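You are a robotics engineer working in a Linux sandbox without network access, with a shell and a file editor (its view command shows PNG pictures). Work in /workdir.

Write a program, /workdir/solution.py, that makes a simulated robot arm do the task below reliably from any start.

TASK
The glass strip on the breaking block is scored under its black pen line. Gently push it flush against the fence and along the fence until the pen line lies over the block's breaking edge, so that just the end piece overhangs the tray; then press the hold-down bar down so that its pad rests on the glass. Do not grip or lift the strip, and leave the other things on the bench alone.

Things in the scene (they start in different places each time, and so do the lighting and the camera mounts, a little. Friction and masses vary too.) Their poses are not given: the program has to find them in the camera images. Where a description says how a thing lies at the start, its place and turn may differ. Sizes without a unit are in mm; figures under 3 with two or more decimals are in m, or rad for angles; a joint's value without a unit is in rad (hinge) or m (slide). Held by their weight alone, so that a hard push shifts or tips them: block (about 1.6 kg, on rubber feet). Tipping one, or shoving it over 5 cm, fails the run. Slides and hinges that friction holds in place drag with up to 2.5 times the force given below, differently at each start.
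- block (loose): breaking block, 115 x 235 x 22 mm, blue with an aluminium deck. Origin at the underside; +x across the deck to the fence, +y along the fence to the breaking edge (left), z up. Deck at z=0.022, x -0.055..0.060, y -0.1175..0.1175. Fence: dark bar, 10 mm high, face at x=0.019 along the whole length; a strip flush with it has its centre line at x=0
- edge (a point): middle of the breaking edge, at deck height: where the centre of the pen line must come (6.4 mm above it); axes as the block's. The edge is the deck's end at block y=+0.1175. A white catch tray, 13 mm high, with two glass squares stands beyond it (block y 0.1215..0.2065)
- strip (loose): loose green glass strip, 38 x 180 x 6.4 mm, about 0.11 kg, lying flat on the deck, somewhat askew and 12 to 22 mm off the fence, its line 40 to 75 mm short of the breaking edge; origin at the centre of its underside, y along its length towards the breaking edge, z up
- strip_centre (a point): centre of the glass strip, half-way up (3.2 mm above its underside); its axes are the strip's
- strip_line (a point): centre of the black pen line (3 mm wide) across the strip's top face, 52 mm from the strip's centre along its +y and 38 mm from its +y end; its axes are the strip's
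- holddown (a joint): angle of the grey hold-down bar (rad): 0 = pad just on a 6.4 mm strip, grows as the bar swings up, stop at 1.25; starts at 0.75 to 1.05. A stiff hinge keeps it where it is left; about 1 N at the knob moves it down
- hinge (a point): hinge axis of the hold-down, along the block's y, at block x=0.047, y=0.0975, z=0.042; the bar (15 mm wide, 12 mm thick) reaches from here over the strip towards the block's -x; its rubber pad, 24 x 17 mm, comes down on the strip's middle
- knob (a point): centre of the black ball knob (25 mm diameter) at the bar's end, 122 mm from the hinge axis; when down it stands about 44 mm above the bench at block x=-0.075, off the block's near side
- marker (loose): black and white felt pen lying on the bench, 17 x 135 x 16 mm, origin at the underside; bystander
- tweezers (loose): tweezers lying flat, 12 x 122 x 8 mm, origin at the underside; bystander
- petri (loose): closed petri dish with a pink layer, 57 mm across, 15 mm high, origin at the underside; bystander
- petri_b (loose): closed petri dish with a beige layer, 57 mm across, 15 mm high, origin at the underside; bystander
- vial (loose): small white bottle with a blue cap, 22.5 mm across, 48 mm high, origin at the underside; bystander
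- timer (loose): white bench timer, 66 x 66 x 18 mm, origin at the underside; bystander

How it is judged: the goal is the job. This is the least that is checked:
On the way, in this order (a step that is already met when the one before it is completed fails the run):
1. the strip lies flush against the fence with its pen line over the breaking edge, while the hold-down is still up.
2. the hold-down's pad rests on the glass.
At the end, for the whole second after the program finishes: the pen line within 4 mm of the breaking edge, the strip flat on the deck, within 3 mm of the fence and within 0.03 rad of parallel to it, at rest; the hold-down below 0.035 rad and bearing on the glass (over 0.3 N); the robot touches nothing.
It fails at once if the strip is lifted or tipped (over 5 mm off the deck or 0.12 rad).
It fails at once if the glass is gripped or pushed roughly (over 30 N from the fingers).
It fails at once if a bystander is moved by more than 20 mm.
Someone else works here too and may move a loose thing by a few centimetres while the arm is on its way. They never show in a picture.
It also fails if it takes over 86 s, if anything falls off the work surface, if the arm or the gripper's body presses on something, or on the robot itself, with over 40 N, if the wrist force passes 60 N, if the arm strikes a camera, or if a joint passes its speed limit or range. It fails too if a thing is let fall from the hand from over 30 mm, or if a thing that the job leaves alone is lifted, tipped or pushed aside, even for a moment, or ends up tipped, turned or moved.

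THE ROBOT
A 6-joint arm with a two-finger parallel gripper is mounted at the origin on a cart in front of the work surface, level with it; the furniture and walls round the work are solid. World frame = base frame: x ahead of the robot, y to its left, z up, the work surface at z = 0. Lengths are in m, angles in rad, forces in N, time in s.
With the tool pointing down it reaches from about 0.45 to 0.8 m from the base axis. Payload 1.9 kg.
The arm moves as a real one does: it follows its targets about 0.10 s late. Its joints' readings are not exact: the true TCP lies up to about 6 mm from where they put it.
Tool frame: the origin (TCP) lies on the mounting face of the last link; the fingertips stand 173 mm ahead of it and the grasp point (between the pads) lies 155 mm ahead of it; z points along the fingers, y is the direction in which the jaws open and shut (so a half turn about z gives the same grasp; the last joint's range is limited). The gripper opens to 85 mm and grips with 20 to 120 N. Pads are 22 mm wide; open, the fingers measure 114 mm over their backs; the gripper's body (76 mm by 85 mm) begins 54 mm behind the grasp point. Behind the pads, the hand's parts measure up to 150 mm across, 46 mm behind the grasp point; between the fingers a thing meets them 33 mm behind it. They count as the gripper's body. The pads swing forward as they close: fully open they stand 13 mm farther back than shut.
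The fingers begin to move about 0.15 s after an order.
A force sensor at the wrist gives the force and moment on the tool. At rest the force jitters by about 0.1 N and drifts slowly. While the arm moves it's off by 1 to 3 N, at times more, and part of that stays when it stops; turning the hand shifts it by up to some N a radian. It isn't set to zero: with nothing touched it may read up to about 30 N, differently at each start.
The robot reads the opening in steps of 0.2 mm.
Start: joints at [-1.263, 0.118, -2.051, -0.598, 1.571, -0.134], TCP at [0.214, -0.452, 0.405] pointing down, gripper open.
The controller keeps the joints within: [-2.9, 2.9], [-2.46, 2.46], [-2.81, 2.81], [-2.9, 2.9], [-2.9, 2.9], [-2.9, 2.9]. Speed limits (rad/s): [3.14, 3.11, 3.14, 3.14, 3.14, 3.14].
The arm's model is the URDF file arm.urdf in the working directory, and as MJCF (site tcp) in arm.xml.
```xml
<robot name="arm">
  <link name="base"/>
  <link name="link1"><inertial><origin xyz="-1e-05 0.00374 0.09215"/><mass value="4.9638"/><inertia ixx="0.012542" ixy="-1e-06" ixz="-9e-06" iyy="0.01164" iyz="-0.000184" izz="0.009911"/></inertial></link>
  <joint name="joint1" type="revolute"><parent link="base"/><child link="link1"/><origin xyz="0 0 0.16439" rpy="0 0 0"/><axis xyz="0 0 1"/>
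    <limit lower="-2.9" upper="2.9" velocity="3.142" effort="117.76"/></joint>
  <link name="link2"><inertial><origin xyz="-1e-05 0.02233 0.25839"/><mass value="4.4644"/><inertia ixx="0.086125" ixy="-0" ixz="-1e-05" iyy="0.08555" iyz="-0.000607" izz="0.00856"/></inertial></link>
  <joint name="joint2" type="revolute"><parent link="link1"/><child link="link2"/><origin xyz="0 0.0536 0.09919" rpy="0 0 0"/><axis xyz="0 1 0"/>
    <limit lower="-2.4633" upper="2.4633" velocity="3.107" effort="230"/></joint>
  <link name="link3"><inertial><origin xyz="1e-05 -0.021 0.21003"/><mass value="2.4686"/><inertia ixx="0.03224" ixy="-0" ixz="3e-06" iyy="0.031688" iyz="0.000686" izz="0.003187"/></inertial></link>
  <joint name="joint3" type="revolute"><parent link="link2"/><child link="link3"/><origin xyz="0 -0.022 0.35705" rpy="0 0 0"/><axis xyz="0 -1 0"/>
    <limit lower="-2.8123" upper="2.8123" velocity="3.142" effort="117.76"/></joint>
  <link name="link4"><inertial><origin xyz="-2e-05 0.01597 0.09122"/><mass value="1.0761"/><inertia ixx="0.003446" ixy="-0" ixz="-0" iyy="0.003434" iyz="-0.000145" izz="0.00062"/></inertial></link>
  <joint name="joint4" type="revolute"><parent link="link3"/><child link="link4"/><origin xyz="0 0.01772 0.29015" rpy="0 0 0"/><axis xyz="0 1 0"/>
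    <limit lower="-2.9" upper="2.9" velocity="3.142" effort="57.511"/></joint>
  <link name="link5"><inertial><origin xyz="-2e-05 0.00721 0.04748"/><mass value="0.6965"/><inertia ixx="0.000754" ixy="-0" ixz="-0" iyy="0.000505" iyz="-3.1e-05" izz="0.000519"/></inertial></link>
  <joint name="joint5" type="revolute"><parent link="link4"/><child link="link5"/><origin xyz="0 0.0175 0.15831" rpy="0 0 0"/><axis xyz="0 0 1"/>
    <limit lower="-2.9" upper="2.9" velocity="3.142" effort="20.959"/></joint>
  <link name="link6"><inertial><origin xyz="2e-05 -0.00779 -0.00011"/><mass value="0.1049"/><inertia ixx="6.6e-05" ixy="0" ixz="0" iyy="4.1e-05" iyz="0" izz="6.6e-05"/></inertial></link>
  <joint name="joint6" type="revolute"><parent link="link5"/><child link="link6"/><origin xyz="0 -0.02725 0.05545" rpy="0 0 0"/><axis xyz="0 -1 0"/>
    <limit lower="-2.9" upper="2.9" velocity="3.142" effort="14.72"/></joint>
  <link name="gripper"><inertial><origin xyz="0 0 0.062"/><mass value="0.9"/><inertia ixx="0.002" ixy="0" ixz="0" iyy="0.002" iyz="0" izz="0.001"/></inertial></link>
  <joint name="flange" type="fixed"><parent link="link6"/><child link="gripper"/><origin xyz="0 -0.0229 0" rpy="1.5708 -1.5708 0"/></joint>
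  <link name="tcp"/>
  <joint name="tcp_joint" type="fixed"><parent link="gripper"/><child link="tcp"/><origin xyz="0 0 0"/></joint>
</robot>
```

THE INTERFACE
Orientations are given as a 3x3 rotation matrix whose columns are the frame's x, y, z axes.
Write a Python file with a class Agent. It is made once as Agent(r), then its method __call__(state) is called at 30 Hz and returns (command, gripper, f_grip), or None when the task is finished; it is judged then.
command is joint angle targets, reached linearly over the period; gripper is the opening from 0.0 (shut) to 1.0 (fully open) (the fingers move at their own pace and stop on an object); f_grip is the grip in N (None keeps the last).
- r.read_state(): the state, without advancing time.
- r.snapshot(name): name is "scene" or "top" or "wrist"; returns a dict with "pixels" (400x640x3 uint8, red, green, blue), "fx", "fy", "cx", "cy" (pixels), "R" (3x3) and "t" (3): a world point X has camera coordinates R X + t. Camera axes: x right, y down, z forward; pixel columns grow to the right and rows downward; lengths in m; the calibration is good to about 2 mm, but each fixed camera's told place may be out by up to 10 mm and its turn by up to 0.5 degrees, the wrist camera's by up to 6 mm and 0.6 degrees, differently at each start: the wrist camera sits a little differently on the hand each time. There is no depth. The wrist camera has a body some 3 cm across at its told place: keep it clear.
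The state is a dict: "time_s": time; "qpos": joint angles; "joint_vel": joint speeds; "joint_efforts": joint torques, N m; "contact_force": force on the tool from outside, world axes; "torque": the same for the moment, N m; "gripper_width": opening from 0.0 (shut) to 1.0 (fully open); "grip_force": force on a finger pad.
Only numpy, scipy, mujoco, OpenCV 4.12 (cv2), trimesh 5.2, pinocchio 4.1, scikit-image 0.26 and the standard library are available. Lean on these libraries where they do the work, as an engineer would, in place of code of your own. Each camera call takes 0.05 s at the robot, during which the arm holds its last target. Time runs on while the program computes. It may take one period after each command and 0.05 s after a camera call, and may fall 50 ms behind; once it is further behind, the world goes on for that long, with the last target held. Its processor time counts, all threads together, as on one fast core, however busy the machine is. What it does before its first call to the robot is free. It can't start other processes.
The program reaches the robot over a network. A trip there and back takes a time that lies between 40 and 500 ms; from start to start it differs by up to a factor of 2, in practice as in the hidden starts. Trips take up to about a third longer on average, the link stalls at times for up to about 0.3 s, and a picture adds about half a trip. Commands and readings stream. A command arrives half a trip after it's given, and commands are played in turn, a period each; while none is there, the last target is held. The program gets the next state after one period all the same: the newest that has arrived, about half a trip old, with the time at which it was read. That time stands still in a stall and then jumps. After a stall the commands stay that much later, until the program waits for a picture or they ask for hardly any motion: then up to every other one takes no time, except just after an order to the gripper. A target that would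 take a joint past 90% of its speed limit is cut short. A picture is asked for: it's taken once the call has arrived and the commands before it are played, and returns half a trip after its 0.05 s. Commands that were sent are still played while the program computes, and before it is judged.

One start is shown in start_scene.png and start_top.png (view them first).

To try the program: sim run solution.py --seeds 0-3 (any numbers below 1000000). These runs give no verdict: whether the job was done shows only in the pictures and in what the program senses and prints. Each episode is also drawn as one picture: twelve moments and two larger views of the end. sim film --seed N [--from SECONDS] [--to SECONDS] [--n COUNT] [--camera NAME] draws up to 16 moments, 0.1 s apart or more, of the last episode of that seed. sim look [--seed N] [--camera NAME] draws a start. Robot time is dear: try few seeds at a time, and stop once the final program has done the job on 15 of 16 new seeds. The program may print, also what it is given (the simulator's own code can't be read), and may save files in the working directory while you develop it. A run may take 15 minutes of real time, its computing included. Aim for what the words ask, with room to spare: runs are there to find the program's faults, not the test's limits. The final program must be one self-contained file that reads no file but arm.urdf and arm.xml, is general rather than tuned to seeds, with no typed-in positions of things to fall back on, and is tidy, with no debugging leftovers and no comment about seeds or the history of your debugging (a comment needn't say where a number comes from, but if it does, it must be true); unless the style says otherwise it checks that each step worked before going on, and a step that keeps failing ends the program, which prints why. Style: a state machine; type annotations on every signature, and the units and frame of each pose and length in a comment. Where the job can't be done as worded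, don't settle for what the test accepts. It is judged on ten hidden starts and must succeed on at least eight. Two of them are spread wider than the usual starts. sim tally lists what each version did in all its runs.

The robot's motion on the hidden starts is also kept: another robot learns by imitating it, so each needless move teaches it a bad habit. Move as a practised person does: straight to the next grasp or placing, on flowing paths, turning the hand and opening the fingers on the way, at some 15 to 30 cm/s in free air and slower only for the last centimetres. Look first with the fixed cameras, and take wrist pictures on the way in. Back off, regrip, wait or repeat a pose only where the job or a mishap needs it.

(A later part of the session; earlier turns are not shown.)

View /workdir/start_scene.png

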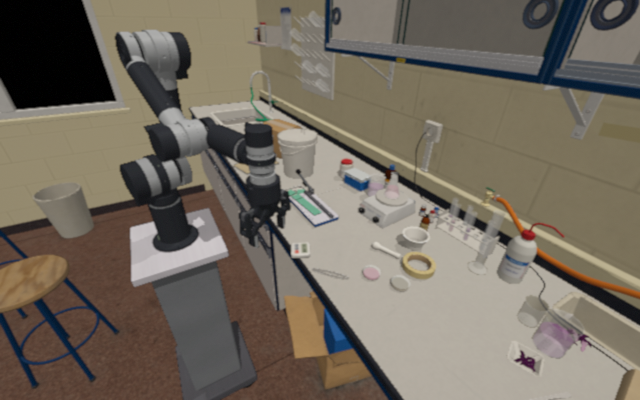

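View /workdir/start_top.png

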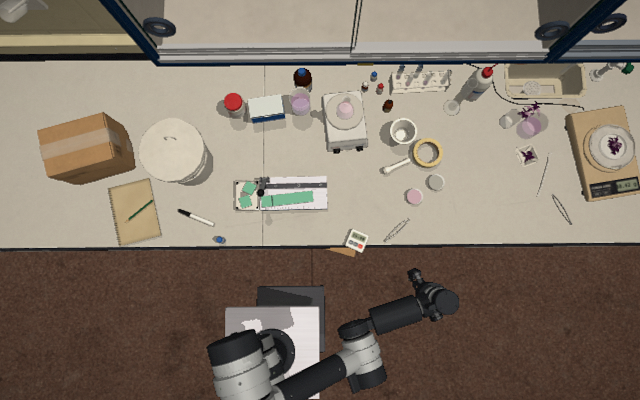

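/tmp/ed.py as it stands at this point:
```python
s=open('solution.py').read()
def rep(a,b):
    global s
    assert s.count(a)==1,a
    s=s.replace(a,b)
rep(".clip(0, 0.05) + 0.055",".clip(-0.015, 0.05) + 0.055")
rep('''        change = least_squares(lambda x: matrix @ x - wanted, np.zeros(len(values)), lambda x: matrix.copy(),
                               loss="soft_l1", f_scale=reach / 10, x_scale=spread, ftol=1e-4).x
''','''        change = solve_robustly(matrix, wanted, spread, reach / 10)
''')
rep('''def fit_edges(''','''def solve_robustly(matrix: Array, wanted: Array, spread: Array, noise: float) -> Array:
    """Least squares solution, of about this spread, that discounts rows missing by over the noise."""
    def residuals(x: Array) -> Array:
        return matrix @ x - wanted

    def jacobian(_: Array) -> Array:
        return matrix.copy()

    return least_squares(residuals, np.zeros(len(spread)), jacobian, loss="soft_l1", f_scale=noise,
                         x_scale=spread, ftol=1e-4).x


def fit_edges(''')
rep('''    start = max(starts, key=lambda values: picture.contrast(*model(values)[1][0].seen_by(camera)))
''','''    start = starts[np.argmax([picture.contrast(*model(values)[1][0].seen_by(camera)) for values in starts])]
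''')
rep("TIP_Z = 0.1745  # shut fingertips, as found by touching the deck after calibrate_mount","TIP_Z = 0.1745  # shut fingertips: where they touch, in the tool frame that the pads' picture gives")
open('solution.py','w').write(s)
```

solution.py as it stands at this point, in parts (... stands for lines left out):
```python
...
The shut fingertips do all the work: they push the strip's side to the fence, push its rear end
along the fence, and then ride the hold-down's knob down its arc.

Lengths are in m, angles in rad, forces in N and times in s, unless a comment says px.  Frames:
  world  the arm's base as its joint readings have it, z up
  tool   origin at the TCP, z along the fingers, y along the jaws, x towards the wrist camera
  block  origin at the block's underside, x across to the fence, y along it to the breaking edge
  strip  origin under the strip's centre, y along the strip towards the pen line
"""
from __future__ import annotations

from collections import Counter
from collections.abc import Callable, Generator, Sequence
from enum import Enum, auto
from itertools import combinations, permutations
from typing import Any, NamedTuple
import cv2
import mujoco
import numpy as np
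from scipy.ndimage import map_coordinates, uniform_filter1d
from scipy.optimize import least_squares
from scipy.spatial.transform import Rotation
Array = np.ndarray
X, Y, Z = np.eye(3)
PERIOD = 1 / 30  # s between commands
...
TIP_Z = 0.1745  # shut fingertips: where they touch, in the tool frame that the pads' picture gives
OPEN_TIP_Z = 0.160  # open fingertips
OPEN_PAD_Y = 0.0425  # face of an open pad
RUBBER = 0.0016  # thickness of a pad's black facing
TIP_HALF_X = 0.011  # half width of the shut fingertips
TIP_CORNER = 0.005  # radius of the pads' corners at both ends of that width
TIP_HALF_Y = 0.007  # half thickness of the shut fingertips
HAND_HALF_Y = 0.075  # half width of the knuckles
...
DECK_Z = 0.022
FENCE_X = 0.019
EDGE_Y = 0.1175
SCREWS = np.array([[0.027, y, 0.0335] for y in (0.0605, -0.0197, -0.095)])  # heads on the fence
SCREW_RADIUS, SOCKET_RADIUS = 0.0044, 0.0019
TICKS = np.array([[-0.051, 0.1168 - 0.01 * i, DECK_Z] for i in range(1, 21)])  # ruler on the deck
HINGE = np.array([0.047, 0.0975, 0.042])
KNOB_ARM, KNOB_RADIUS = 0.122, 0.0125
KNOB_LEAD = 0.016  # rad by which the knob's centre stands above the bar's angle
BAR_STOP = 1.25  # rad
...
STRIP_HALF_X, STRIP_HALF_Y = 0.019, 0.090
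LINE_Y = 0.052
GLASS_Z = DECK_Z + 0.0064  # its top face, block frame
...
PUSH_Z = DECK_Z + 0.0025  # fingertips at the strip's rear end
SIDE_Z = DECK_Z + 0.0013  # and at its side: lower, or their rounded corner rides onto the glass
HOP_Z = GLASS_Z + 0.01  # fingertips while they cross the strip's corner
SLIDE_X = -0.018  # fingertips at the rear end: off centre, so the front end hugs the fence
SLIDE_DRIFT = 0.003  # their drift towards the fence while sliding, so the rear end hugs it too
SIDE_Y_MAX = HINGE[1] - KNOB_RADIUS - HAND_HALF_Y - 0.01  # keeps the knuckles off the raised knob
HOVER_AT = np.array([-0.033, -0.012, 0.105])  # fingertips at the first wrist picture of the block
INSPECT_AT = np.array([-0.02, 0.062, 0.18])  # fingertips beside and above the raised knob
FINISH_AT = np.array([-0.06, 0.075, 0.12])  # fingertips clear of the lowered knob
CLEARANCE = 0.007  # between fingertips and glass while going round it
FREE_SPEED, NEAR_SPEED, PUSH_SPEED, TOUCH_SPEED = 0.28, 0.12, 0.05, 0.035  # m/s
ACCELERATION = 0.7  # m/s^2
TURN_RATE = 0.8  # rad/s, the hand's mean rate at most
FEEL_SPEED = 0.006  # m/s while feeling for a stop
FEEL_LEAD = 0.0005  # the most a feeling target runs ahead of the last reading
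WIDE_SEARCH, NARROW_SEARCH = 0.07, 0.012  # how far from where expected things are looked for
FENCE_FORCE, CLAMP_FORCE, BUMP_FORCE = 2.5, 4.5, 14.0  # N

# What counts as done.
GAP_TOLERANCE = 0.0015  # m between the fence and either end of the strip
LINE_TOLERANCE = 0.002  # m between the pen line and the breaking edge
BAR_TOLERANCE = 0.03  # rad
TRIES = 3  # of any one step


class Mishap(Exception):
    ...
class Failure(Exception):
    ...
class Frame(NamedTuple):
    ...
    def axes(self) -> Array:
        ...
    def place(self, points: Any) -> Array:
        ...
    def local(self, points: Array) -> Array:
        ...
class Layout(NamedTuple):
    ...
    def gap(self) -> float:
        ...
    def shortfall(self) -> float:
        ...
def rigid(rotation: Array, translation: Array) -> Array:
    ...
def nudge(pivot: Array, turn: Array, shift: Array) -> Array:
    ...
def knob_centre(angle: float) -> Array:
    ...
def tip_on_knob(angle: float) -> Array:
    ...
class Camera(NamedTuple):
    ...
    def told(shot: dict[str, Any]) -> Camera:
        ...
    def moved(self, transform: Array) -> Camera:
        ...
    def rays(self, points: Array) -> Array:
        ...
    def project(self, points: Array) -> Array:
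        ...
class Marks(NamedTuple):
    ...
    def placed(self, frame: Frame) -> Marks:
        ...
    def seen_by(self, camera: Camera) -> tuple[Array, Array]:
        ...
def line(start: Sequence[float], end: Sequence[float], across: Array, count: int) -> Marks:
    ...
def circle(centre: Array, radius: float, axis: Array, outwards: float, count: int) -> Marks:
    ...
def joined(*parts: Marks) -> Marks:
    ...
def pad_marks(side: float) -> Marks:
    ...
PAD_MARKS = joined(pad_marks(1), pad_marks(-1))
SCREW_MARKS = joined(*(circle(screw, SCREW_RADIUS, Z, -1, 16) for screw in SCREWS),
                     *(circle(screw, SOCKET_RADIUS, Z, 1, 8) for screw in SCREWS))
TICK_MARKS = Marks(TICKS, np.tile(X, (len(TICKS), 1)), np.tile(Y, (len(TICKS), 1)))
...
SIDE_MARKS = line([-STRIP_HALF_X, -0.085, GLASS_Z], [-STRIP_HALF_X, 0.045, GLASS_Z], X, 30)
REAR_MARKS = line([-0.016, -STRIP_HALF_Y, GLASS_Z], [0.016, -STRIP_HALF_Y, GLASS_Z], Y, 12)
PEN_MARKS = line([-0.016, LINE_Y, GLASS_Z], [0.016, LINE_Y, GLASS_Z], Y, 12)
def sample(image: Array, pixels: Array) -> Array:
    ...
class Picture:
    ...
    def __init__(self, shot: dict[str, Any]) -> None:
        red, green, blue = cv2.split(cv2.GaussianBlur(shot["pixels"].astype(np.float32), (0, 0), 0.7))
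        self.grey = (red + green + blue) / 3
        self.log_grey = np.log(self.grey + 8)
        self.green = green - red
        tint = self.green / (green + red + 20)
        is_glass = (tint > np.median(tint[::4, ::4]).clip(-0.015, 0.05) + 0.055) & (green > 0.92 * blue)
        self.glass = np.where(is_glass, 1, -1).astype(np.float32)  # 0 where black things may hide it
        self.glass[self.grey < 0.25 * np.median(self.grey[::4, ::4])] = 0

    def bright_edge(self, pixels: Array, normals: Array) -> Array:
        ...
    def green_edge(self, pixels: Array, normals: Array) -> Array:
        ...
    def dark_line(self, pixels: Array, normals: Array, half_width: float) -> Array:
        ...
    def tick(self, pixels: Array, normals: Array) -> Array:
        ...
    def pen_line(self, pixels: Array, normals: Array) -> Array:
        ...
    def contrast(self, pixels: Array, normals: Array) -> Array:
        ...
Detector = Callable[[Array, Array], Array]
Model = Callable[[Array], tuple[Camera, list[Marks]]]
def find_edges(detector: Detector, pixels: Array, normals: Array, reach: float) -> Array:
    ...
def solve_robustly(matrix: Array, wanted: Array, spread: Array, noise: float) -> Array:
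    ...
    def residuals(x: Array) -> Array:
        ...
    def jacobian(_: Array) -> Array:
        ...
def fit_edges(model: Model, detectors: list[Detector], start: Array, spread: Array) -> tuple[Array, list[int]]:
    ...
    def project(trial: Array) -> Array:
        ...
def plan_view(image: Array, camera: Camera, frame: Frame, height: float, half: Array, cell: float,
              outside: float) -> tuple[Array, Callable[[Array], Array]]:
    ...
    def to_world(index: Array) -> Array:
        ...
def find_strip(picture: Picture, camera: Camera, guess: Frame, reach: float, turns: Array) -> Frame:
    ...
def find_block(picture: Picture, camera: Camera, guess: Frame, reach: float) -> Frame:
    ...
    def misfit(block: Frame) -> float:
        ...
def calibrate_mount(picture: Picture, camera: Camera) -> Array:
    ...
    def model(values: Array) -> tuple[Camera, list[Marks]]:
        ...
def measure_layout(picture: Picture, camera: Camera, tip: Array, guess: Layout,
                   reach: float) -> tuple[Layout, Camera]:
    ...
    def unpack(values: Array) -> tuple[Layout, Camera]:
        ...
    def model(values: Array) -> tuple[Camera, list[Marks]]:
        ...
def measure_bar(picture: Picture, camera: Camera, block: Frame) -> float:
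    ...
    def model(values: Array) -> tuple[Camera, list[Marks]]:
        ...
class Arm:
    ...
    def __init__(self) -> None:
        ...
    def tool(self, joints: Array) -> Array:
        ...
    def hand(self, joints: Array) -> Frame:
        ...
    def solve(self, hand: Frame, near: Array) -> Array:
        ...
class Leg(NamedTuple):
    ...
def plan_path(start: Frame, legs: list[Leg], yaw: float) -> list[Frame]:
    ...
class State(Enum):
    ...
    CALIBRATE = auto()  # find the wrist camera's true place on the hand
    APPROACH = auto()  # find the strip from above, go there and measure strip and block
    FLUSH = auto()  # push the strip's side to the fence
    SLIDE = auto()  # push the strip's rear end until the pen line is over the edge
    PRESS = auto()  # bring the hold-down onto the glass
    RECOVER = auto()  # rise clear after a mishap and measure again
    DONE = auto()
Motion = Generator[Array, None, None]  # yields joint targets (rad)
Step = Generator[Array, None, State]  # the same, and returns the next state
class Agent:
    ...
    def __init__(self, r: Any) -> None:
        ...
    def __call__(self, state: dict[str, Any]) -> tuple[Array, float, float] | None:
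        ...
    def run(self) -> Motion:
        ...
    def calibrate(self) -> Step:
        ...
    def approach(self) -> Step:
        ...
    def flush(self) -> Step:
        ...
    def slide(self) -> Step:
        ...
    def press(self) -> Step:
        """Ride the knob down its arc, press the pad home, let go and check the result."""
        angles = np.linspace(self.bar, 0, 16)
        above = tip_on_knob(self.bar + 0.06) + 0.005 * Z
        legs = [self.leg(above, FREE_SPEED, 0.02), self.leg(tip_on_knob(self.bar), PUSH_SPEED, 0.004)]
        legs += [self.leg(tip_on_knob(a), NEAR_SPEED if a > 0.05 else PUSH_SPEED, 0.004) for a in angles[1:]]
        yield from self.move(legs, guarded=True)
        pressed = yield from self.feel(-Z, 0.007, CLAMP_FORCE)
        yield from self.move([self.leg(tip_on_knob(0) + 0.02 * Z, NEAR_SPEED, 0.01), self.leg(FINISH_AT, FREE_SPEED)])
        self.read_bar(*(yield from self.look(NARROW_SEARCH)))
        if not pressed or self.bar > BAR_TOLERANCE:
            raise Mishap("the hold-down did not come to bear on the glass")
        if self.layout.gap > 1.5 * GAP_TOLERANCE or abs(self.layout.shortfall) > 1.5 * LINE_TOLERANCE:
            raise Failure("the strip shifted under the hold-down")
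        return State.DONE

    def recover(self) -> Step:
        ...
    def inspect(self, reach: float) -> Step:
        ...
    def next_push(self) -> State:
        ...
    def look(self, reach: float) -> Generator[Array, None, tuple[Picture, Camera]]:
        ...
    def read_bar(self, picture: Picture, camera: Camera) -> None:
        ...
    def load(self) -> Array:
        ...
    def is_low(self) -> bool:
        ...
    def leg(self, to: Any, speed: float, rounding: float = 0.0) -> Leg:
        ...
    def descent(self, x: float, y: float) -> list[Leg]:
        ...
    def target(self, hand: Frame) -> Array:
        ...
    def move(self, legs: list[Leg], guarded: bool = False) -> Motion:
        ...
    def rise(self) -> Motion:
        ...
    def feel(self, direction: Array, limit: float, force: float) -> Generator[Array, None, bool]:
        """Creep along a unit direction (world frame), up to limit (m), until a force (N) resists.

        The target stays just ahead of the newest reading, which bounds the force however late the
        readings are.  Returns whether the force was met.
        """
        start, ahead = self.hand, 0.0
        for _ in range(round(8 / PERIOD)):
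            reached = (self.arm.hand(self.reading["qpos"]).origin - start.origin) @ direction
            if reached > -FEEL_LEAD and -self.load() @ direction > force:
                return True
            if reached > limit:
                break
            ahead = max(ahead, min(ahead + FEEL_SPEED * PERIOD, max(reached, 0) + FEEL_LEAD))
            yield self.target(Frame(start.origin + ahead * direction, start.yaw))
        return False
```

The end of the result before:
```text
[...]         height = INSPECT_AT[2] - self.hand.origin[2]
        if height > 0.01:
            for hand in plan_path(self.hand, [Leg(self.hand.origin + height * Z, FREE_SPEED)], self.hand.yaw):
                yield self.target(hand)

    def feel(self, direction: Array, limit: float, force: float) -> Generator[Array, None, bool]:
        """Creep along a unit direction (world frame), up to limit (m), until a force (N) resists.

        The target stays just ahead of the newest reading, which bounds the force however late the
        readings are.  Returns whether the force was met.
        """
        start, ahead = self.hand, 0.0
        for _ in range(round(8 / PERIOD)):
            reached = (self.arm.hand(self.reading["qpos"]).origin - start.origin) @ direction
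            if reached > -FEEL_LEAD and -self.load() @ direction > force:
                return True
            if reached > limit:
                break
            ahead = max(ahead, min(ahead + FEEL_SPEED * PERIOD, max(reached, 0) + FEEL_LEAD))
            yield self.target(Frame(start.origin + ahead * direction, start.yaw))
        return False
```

```bash
cd /workdir; cat > /tmp/ed.py <<'E'
s=open('solution.py').read()
def rep(a,b):
    global s
    assert s.count(a)==1,a
    s=s.replace(a,b)
rep('''            if reached > -FEEL_LEAD and -self.load() @ direction > force:
''','''            still_arriving = reached < -FEEL_LEAD  # readings are noisier then
            if -self.load() @ direction > (2 * force if still_arriving else force):
''')
rep("origin under the strip's centre, y along the strip towards the pen line","origin under the strip's centre, level with the block's, y towards the pen line")
rep("self.move([self.leg(tip_on_knob(0) + 0.02 * Z, NEAR_SPEED, 0.01), self.leg(FINISH_AT","self.move([self.leg(tip_on_knob(0) + 0.02 * Z, NEAR_SPEED, 0.01),\n                              self.leg(FINISH_AT")
rep('''.astype(np.float32)  # 0 where black things may hide it
        self.glass[self.grey < 0.25 * np.median(self.grey[::4, ::4])] = 0''','''.astype(np.float32)
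        self.glass[self.grey < 0.25 * np.median(self.grey[::4, ::4])] = 0  # black things may hide glass''')
open('solution.py','w').write(s)
E
python /tmp/ed.py; python -W error -c "
from solution import *
p=np.array([.5,0,.18])
for d,y in ((0,0),(0,.1),(1e-12,0),(1e-4,.2),(.001,0)):
    r=plan_path(Frame(p,0),[Leg(p+d*X,.28)],y); print(len(r),r[-1],np.abs(np.diff([f.yaw for f in r])).max()*30)
r=plan_path(Frame(p,0),[Leg(p-.05*Z,.28,.02)]+[Leg(p-.06*Z,.05,.004)]*16,0); print(len(r),r[-1])
" && sim run solution.py --seeds 1000-1007
```

```text
5 Frame(origin=array([0.5 , 0.  , 0.18]), yaw=np.float64(0.0)) 0.0
10 Frame(origin=array([0.5 , 0.  , 0.18]), yaw=np.float64(0.1)) 0.8045277778321747
5 Frame(origin=array([0.5 , 0.  , 0.18]), yaw=np.float64(0.0)) 0.0
16 Frame(origin=array([0.5001, 0.    , 0.18  ]), yaw=np.float64(0.2)) 1.0442911111077338
7 Frame(origin=array([0.501, 0.   , 0.18 ]), yaw=np.float64(0.0)) 0.0
26 Frame(origin=array([0.5 , 0.  , 0.12]), yaw=np.float64(0.0))
seed 1000: ran (16.06 s, 0.42 s of it while the program computed)
  peaks (forces smoothed over 0.04 s; joint_speed as a share of its limit): {'wrist_N': 7.47, 'joint_speed': 0.32}
  printed:
     2.9 s: strip 21.2 mm off the fence, pen line 67.8 mm short of the edge
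     5.5 s: strip -0.1 mm off the fence, pen line 68.5 mm short of the edge
    10.4 s: strip 0.2 mm off the fence, pen line -0.3 mm short of the edge
    10.4 s: hold-down at 0.896 rad
    14.5 s: strip 0.2 mm off the fence, pen line -0.3 mm short of the edge
    14.5 s: hold-down at 0.005 rad
    Done.
seed 1001: ran (16.0 s, 0.52 s of it while the program computed)
  peaks (forces smoothed over 0.04 s; joint_speed as a share of its limit): {'wrist_N': 8.78, 'joint_speed': 0.26}
  printed:
     3.0 s: strip 28.2 mm off the fence, pen line 67.6 mm short of the edge
     5.9 s: strip -0.3 mm off the fence, pen line 66.4 mm short of the edge
    10.7 s: strip -0.4 mm off the fence, pen line -0.1 mm short of the edge
    10.7 s: hold-down at 0.774 rad
    14.5 s: strip 0.1 mm off the fence, pen line -0.1 mm short of the edge
    14.5 s: hold-down at 0.005 rad
    Done.
seed 1002: ran (15.4 s, 0.15 s of it while the program computed)
  peaks (forces smoothed over 0.04 s; joint_speed as a share of its limit): {'wrist_N': 7.32, 'joint_speed': 0.24}
  printed:
     2.7 s: strip 25.4 mm off the fence, pen line 55.2 mm short of the edge
     5.3 s: strip -0.2 mm off the fence, pen line 53.7 mm short of the edge
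     9.7 s: strip -0.2 mm off the fence, pen line -0.1 mm short of the edge
     9.7 s: hold-down at 0.988 rad
    13.9 s: strip 0.0 mm off the fence, pen line -0.1 mm short of the edge
    13.9 s: hold-down at 0.007 rad
    Done.
seed 1003: ran (14.78 s, 0.14 s of it while the program computed)
  peaks (forces smoothed over 0.04 s; joint_speed as a share of its limit): {'wrist_N': 7.86, 'joint_speed': 0.28}
  printed:
     2.5 s: strip 15.9 mm off the fence, pen line 49.2 mm short of the edge
     4.8 s: strip -0.1 mm off the fence, pen line 47.4 mm short of the edge
     9.1 s: strip 0.1 mm off the fence, pen line -0.1 mm short of the edge
     9.1 s: hold-down at 1.027 rad
    13.3 s: strip 0.0 mm off the fence, pen line -0.1 mm short of the edge
    13.3 s: hold-down at 0.003 rad
    Done.
seed 1004: ran (14.57 s)
  peaks (forces smoothed over 0.04 s; joint_speed as a share of its limit): {'wrist_N': 8.01, 'joint_speed': 0.22}
  printed:
     2.5 s: strip 16.9 mm off the fence, pen line 45.1 mm short of the edge
     4.9 s: strip -0.2 mm off the fence, pen line 45.3 mm short of the edge
     9.1 s: strip -0.4 mm off the fence, pen line -0.2 mm short of the edge
     9.1 s: hold-down at 0.818 rad
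    13.1 s: strip -0.0 mm off the fence, pen line -0.1 mm short of the edge
    13.1 s: hold-down at 0.003 rad
    Done.
seed 1005: ran (14.46 s)
  peaks (forces smoothed over 0.04 s; joint_speed as a share of its limit): {'wrist_N': 8.23, 'joint_speed': 0.27}
  printed:
     2.5 s: strip 13.7 mm off the fence, pen line 40.3 mm short of the edge
     4.9 s: strip -0.1 mm off the fence, pen line 40.3 mm short of the edge
     9.0 s: strip 0.3 mm off the fence, pen line -0.1 mm short of the edge
     9.0 s: hold-down at 0.951 rad
    13.0 s: strip -0.1 mm off the fence, pen line -0.1 mm short of the edge
    13.0 s: hold-down at 0.005 rad
    Done.
seed 1006: ran (15.68 s)
  peaks (forces smoothed over 0.04 s; joint_speed as a share of its limit): {'wrist_N': 7.17, 'joint_speed': 0.34}
  printed:
     2.6 s: strip 16.3 mm off the fence, pen line 62.7 mm short of the edge
     5.2 s: strip -0.1 mm off the fence, pen line 62.3 mm short of the edge
     9.9 s: strip 0.1 mm off the fence, pen line -0.5 mm short of the edge
     9.9 s: hold-down at 0.933 rad
    14.2 s: strip 0.2 mm off the fence, pen line -0.5 mm short of the edge
    14.2 s: hold-down at 0.007 rad
    Done.
seed 1007: ran (14.5 s, 0.12 s of it while the program computed)
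  peaks (forces smoothed over 0.04 s; joint_speed as a share of its limit): {'wrist_N': 7.68, 'joint_speed': 0.23}
  printed:
     2.5 s: strip 21.3 mm off the fence, pen line 43.2 mm short of the edge
     4.9 s: strip -0.1 mm off the fence, pen line 41.6 mm short of the edge
     9.0 s: strip 0.1 mm off the fence, pen line -0.2 mm short of the edge
     9.0 s: hold-down at 0.844 rad
    13.0 s: strip -0.2 mm off the fence, pen line -0.1 mm short of the edge
    13.0 s: hold-down at 0.002 rad
    Done.
seed 1000 drawn, picture: /workdir/pics/film_28_1000.png
seed 1001 drawn, picture: /workdir/pics/film_28_1001.png
seed 1002 drawn, picture: /workdir/pics/film_28_1002.png
seed 1003 drawn, picture: /workdir/pics/film_28_1003.png
seed 1004 drawn, picture: /workdir/pics/film_28_1004.png
seed 1005 drawn, picture: /workdir/pics/film_28_1005.png
seed 1006 drawn, picture: /workdir/pics/film_28_1006.png
seed 1007 drawn, picture: /workdir/pics/film_28_1007.png
8 run
```

```bash
cd /workdir; cat > dev/bear_tail.py <<'E'
_A2=Agent
class Agent(_A2):
    def feel(s,d,l,f):
        B=s.layout.block; g=super().feel(d,l,f); out=[]
        try:
            while True:
                out.append((round(1e3*float(s.arm.hand(s.reading['qpos']).origin[2]),2),round(float(s.load()[2]),1))); yield next(g)
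        except StopIteration as e:
            if d[2]<0: print('first press',out[-22::2]); s.at=s.hand
            return e.value
    def press(s):
        r=yield from super().press()
        for i in range(45): yield s.joints
        yield from s.move([Leg(s.at.origin+.01*Z,.2,.003),Leg(s.at.origin+.002*Z,.02)])
        for i in range(20): yield s.joints
        f0=s.reading['contact_force'].copy(); h=s.hand; out=[]
        for i in range(200):
            f=(s.reading['contact_force']-f0)[2]; out.append((round(1e3*float(s.arm.hand(s.reading['qpos']).origin[2]),2),round(float(f),1)))
            if f>5: break
            yield s.target(Frame(h.origin-Z*i*.00003,h.yaw))
        print('retouch',out[-30::2]); yield from s.rise()
        return r
E
cat solution.py dev/bear_tail.py > dev/bear.py; sim run dev/bear.py --seeds 20-21 | grep -E 'seed|press|retouch|hold'
```

View /workdir/pics/film_28_1006.png

```text
seed 20: ran (22.24 s)
    10.0 s: hold-down at 0.947 rad
    first press [(59.4, 2.7), (59.32, 2.9), (59.23, 2.5), (59.1, 2.7), (58.95, 2.6), (58.8, 2.5), (58.65, 2.9), (58.48, 3.0), (58.3, 3.1), (58.14, 2.8), (58.02, 4.2)]
    14.1 s: hold-down at -0.001 rad
    retouch [(58.56, -0.3), (58.5, 0.1), (58.44, -0.3), (58.38, 0.1), (58.32, -0.5), (58.26, -0.3), (58.2, -0.0), (58.16, 0.6), (58.11, 0.6), (58.07, 0.8), (58.04, 1.7), (57.99, 2.4), (57.95, 2.8), (57.91, 3.8), (57.87, 4.6)]
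seed 21: ran (21.33 s)
     9.2 s: hold-down at 1.023 rad
    first press [(59.95, 1.6), (59.85, 1.9), (59.79, 1.7), (59.71, 1.6), (59.62, 1.6), (59.49, 1.9), (59.35, 1.5), (59.21, 1.6), (59.08, 2.2), (59.0, 3.1), (58.92, 4.1)]
    13.3 s: hold-down at 0.006 rad
    retouch [(59.43, -0.2), (59.38, -0.1), (59.32, -0.2), (59.27, 0.0), (59.21, -0.1), (59.16, 0.1), (59.13, 0.4), (59.09, 0.6), (59.06, 0.9), (59.02, 1.4), (58.99, 1.9), (58.96, 2.4), (58.92, 3.1), (58.89, 3.8), (58.86, 4.3)]
seed 20 drawn, picture: /workdir/pics/film_30_20.png
seed 21 drawn, picture: /workdir/pics/film_30_21.png
```

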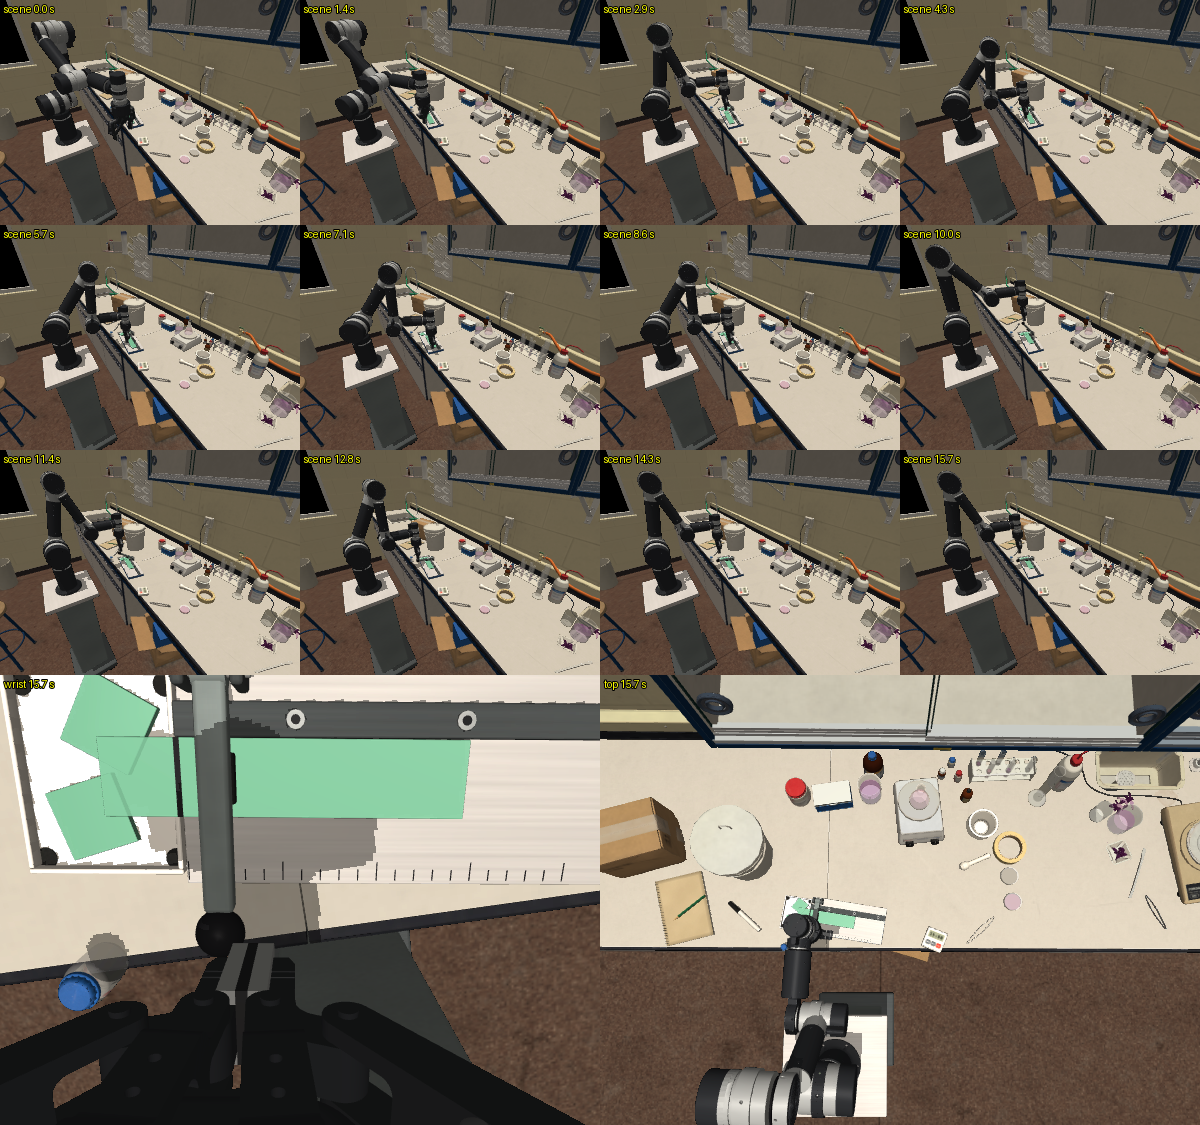

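```bash
cd /workdir; cat > /tmp/ed.py <<'E'
s=open('solution.py').read()
def rep(a,b):
    global s
    assert s.count(a)==1,a
    s=s.replace(a,b)
rep('''            still_arriving = reached < -FEEL_LEAD  # readings are noisier then
            if -self.load() @ direction > (2 * force if still_arriving else force):
                return True
''','''            resistance = -self.load() @ direction
            if reached > -FEEL_LEAD:  # until then the readings are of the faster, noisier approach
                drag = min(drag, resistance)
            if resistance > np.clip(drag + STOP_RISE, force, 2 * force):
                return True
''')
rep("start, ahead = self.hand, 0.0","start, ahead, drag = self.hand, 0.0, np.inf")
rep("2.5, 4.5, 14.0  # N\n","2.5, 4.5, 14.0  # N\nSTOP_RISE = 2.0  # N over sliding drag and sensor drift that tells of a stop\n")
open('solution.py','w').write(s)
E
python /tmp/ed.py; sim run solution.py --seeds 2000-2015 | grep -v drawn | awk '/^seed/{printf "\n%s %s %s s",$1,$2,$4} /peaks/{sub(/.*: \{/,""); printf " %s\n",$0; next} !/^seed/&&!/printed/{print}'
```

```text

seed 2000: (15.95 s 'wrist_N': 7.39, 'joint_speed': 0.21}
     3.0 s: strip 17.1 mm off the fence, pen line 65.0 mm short of the edge
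     5.6 s: strip -0.1 mm off the fence, pen line 64.7 mm short of the edge
    10.3 s: strip -0.0 mm off the fence, pen line -0.2 mm short of the edge
    10.3 s: hold-down at 0.896 rad
    14.4 s: strip 0.0 mm off the fence, pen line -0.2 mm short of the edge
    14.4 s: hold-down at 0.005 rad
    Done.

seed 2001: (15.59 s 'wrist_N': 8.61, 'joint_speed': 0.23}
     2.9 s: strip 22.3 mm off the fence, pen line 62.7 mm short of the edge
     5.5 s: strip -0.4 mm off the fence, pen line 61.4 mm short of the edge
    10.1 s: strip -0.4 mm off the fence, pen line -0.2 mm short of the edge
    10.1 s: hold-down at 0.798 rad
    14.1 s: strip -0.1 mm off the fence, pen line -0.1 mm short of the edge
    14.1 s: hold-down at 0.005 rad
    Done.

seed 2002: (15.6 s 'wrist_N': 7.22, 'joint_speed': 0.22}
     3.0 s: strip 20.7 mm off the fence, pen line 69.2 mm short of the edge
     5.3 s: strip -0.3 mm off the fence, pen line 67.9 mm short of the edge
    10.1 s: strip -0.3 mm off the fence, pen line -0.3 mm short of the edge
    10.1 s: hold-down at 1.005 rad
    14.1 s: strip -0.0 mm off the fence, pen line -0.2 mm short of the edge
    14.1 s: hold-down at 0.002 rad
    Done.

seed 2003: (15.29 s 'wrist_N': 9.45, 'joint_speed': 0.31}
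     2.8 s: strip 16.6 mm off the fence, pen line 69.5 mm short of the edge
     5.3 s: strip -0.3 mm off the fence, pen line 68.8 mm short of the edge
    10.1 s: strip -0.3 mm off the fence, pen line -0.1 mm short of the edge
    10.1 s: hold-down at 0.811 rad
    13.8 s: strip -0.1 mm off the fence, pen line -0.1 mm short of the edge
    13.8 s: hold-down at 0.003 rad
    Done.

seed 2004: (15.37 s 'wrist_N': 6.82, 'joint_speed': 0.21}
     2.7 s: strip 17.0 mm off the fence, pen line 72.6 mm short of the edge
     5.2 s: strip -0.3 mm off the fence, pen line 72.8 mm short of the edge
    10.1 s: strip -0.1 mm off the fence, pen line -0.2 mm short of the edge
    10.1 s: hold-down at 0.785 rad
    13.9 s: strip 0.0 mm off the fence, pen line -0.2 mm short of the edge
    13.9 s: hold-down at 0.003 rad
    Done.

seed 2005: (14.47 s 'wrist_N': 8.98, 'joint_speed': 0.27}
     2.6 s: strip 24.8 mm off the fence, pen line 53.7 mm short of the edge
     5.1 s: strip -0.4 mm off the fence, pen line 52.3 mm short of the edge
     9.5 s: strip -0.3 mm off the fence, pen line -0.1 mm short of the edge
     9.5 s: hold-down at 0.728 rad
    13.0 s: strip 0.0 mm off the fence, pen line -0.1 mm short of the edge
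    13.0 s: hold-down at 0.007 rad
    Done.

seed 2006: (15.73 s 'wrist_N': 7.26, 'joint_speed': 0.21}
     3.0 s: strip 20.5 mm off the fence, pen line 40.9 mm short of the edge
     5.7 s: strip -0.2 mm off the fence, pen line 40.8 mm short of the edge
     9.9 s: strip 0.1 mm off the fence, pen line -0.3 mm short of the edge
     9.9 s: hold-down at 1.020 rad
    14.2 s: strip -0.2 mm off the fence, pen line -0.2 mm short of the edge
    14.2 s: hold-down at 0.001 rad
    Done.

seed 2007: (15.64 s 'wrist_N': 6.68, 'joint_speed': 0.2}
     2.9 s: strip 26.2 mm off the fence, pen line 53.3 mm short of the edge
     5.5 s: strip -0.2 mm off the fence, pen line 49.4 mm short of the edge
     9.9 s: strip -0.0 mm off the fence, pen line -0.1 mm short of the edge
     9.9 s: hold-down at 0.937 rad
    14.0 s: strip 0.2 mm off the fence, pen line -0.1 mm short of the edge
    14.0 s: hold-down at 0.005 rad
    Done.

seed 2008: (14.73 s 'wrist_N': 6.88, 'joint_speed': 0.2}
     2.9 s: strip 26.8 mm off the fence, pen line 47.7 mm short of the edge
     5.4 s: strip -0.2 mm off the fence, pen line 49.0 mm short of the edge
     9.7 s: strip 0.1 mm off the fence, pen line -0.1 mm short of the edge
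     9.7 s: hold-down at 0.740 rad
    13.3 s: strip 0.2 mm off the fence, pen line -0.2 mm short of the edge
    13.3 s: hold-down at 0.006 rad
    Done.

seed 2009: (15.86 s 'wrist_N': 7.42, 'joint_speed': 0.2}
     2.7 s: strip 22.3 mm off the fence, pen line 68.1 mm short of the edge
     5.4 s: strip -0.2 mm off the fence, pen line 67.4 mm short of the edge
    10.2 s: strip -0.4 mm off the fence, pen line -0.2 mm short of the edge
    10.2 s: hold-down at 0.948 rad
    14.3 s: strip -0.1 mm off the fence, pen line -0.2 mm short of the edge
    14.3 s: hold-down at 0.001 rad
    Done.

seed 2010: (14.97 s 'wrist_N': 7.13, 'joint_speed': 0.22}
     2.8 s: strip 20.0 mm off the fence, pen line 57.1 mm short of the edge
     5.1 s: strip -0.2 mm off the fence, pen line 58.2 mm short of the edge
     9.7 s: strip 0.1 mm off the fence, pen line -0.3 mm short of the edge
     9.7 s: hold-down at 0.788 rad
    13.5 s: strip 0.2 mm off the fence, pen line -0.3 mm short of the edge
    13.5 s: hold-down at 0.001 rad
    Done.

seed 2011: (14.49 s 'wrist_N': 7.3, 'joint_speed': 0.22}
     2.3 s: strip 22.5 mm off the fence, pen line 61.1 mm short of the edge
     4.7 s: strip -0.1 mm off the fence, pen line 62.4 mm short of the edge
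     9.3 s: strip -0.3 mm off the fence, pen line -0.1 mm short of the edge
     9.3 s: hold-down at 0.742 rad
    13.0 s: strip -0.0 mm off the fence, pen line -0.1 mm short of the edge
    13.0 s: hold-down at 0.005 rad
    Done.

seed 2012: (15.12 s 'wrist_N': 7.32, 'joint_speed': 0.24}
     2.9 s: strip 14.6 mm off the fence, pen line 46.8 mm short of the edge
     5.2 s: strip -0.3 mm off the fence, pen line 46.5 mm short of the edge
     9.6 s: strip -0.3 mm off the fence, pen line -0.1 mm short of the edge
     9.6 s: hold-down at 0.748 rad
    13.6 s: strip -0.1 mm off the fence, pen line -0.1 mm short of the edge
    13.6 s: hold-down at 0.002 rad
    Done.

seed 2013: (15.27 s 'wrist_N': 8.02, 'joint_speed': 0.28}
     2.9 s: strip 21.9 mm off the fence, pen line 55.4 mm short of the edge
     5.2 s: strip -0.1 mm off the fence, pen line 54.8 mm short of the edge
     9.7 s: strip -0.2 mm off the fence, pen line -0.1 mm short of the edge
     9.7 s: hold-down at 1.012 rad
    13.8 s: strip -0.0 mm off the fence, pen line -0.1 mm short of the edge
    13.8 s: hold-down at 0.004 rad
    Done.

seed 2014: (14.68 s 'wrist_N': 8.05, 'joint_speed': 0.21}
     2.7 s: strip 18.5 mm off the fence, pen line 39.8 mm short of the edge
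     5.0 s: strip -0.2 mm off the fence, pen line 39.3 mm short of the edge
     9.1 s: strip -0.2 mm off the fence, pen line -0.2 mm short of the edge
     9.1 s: hold-down at 0.936 rad
    13.2 s: strip -0.1 mm off the fence, pen line -0.2 mm short of the edge
    13.2 s: hold-down at 0.000 rad
    Done.

seed 2015: (15.52 s 'wrist_N': 9.02, 'joint_speed': 0.26}
     2.7 s: strip 26.6 mm off the fence, pen line 70.0 mm short of the edge
     5.4 s: strip -0.4 mm off the fence, pen line 69.1 mm short of the edge
    10.2 s: strip -0.3 mm off the fence, pen line -0.1 mm short of the edge
    10.2 s: hold-down at 0.816 rad
    14.0 s: strip -0.0 mm off the fence, pen line -0.0 mm short of the edge
    14.0 s: hold-down at 0.003 rad
    Done.
16 run
```

```bash
cd /workdir; for s in $(seq 2000 2015); do sim film --seed $s --camera top --n 2; done > /tmp/f; python -c "
import cv2,numpy as np,re,glob
T=[];E=[]
for f in re.findall(r'/workdir\S+',open('/tmp/f').read()):
    a=cv2.imread(f); d=cv2.absdiff(a[:,:600],a[:,600:])[130:310,90:470]; T.append(cv2.resize(np.clip(d*2.+a[130:310,90:470]*.25,0,255).astype(np.uint8),None,fx=1.25,fy=1.25))
for s in range(2000,2016): E.append(cv2.resize(cv2.imread(glob.glob(f'pics/film_*_{s}.png')[0])[675:1000,:600],None,fx=.75,fy=.75,interpolation=cv2.INTER_AREA))
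for n,L in (('a',T),('b',E)): cv2.imwrite(f'/tmp/{n}.png',np.vstack([np.hstack(L[i:i+4]) for i in (0,4,8,12)]))"; sim tally; rm -rf __pycache__
```

View /tmp/a.png

View /tmp/b.png

```text
version 1, dev/explore.py: 1 runs, on seeds 1; peak wrist force 1 N, highest fall 0 mm, largest shift of a thing to be left alone 0 mm
version 2, dev/logged.py: 1 runs, on seeds 1; peak wrist force 12 N, highest fall 0 mm, largest shift of a thing to be left alone 0 mm
version 3, dev/touch.py: 4 runs, on seeds 2-5; peak wrist force 12 N, highest fall 0 mm, largest shift of a thing to be left alone 0 mm
version 4, dev/logged.py: 6 runs, on seeds 6-11; peak wrist force 18 N, highest fall 0 mm, largest shift of a thing to be left alone 0 mm
version 5, dev/logged.py: 5 runs, on seeds 10-14; peak wrist force 10 N, highest fall 0 mm, largest shift of a thing to be left alone 0 mm
version 6, dev/fault.py: 3 runs, on seeds 15-17; peak wrist force 14 N, highest fall 0 mm, largest shift of a thing to be left alone 0 mm
version 7, solution.py: 8 runs, on seeds 1000-1007; peak wrist force 9 N, highest fall 0 mm, largest shift of a thing to be left alone 0 mm
version 8, dev/bear.py: 2 runs, on seeds 20-21; peak wrist force 9 N, highest fall 0 mm, largest shift of a thing to be left alone 0 mm
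version 9, solution.py as it stands: 16 runs, on seeds 2000-2015; peak wrist force 9 N, highest fall 0 mm, largest shift of a thing to be left alone 0 mm
```

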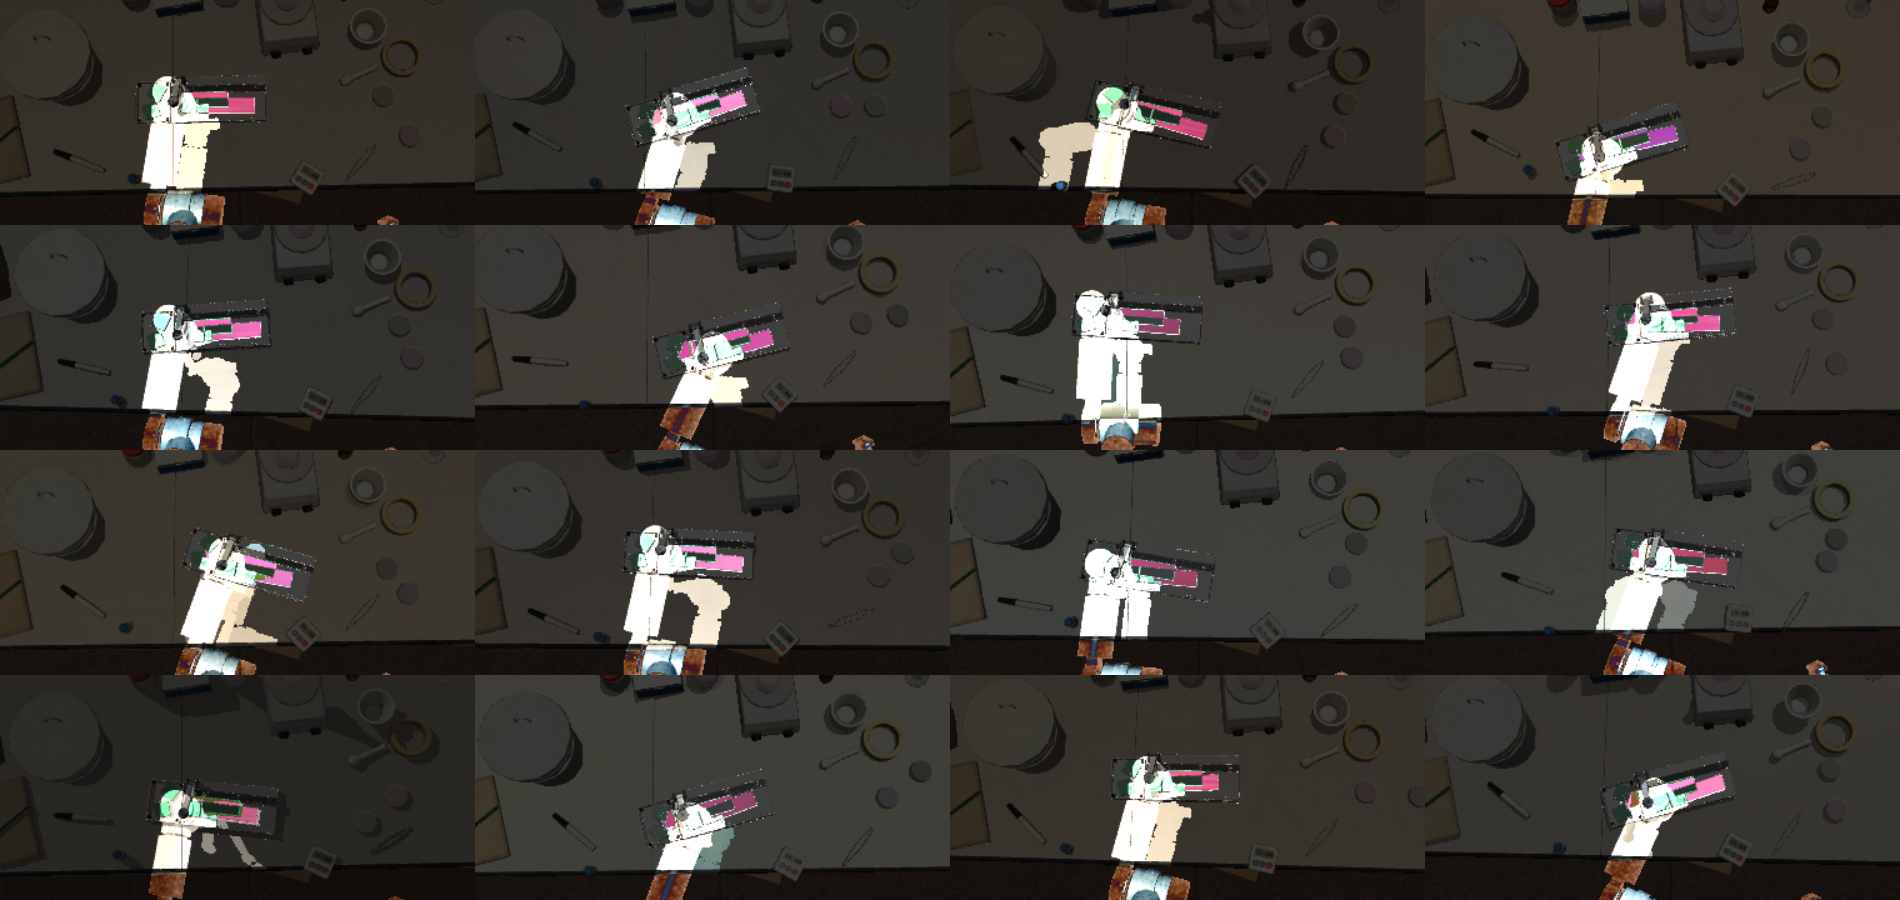

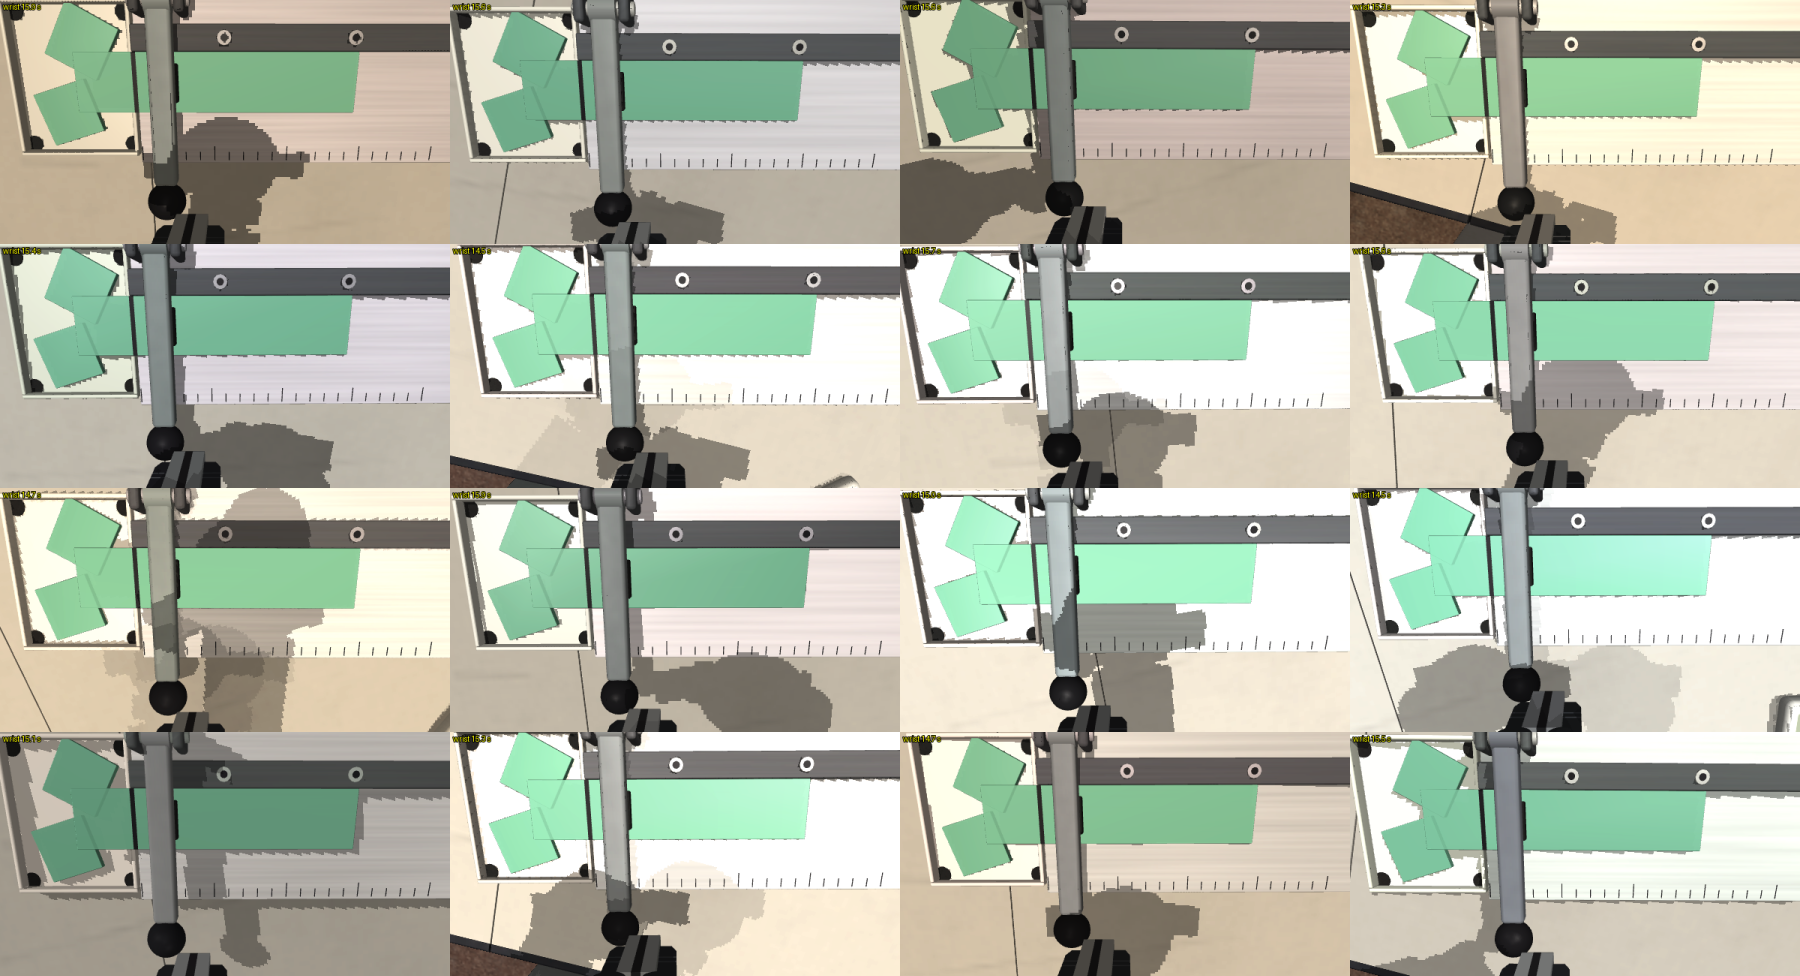

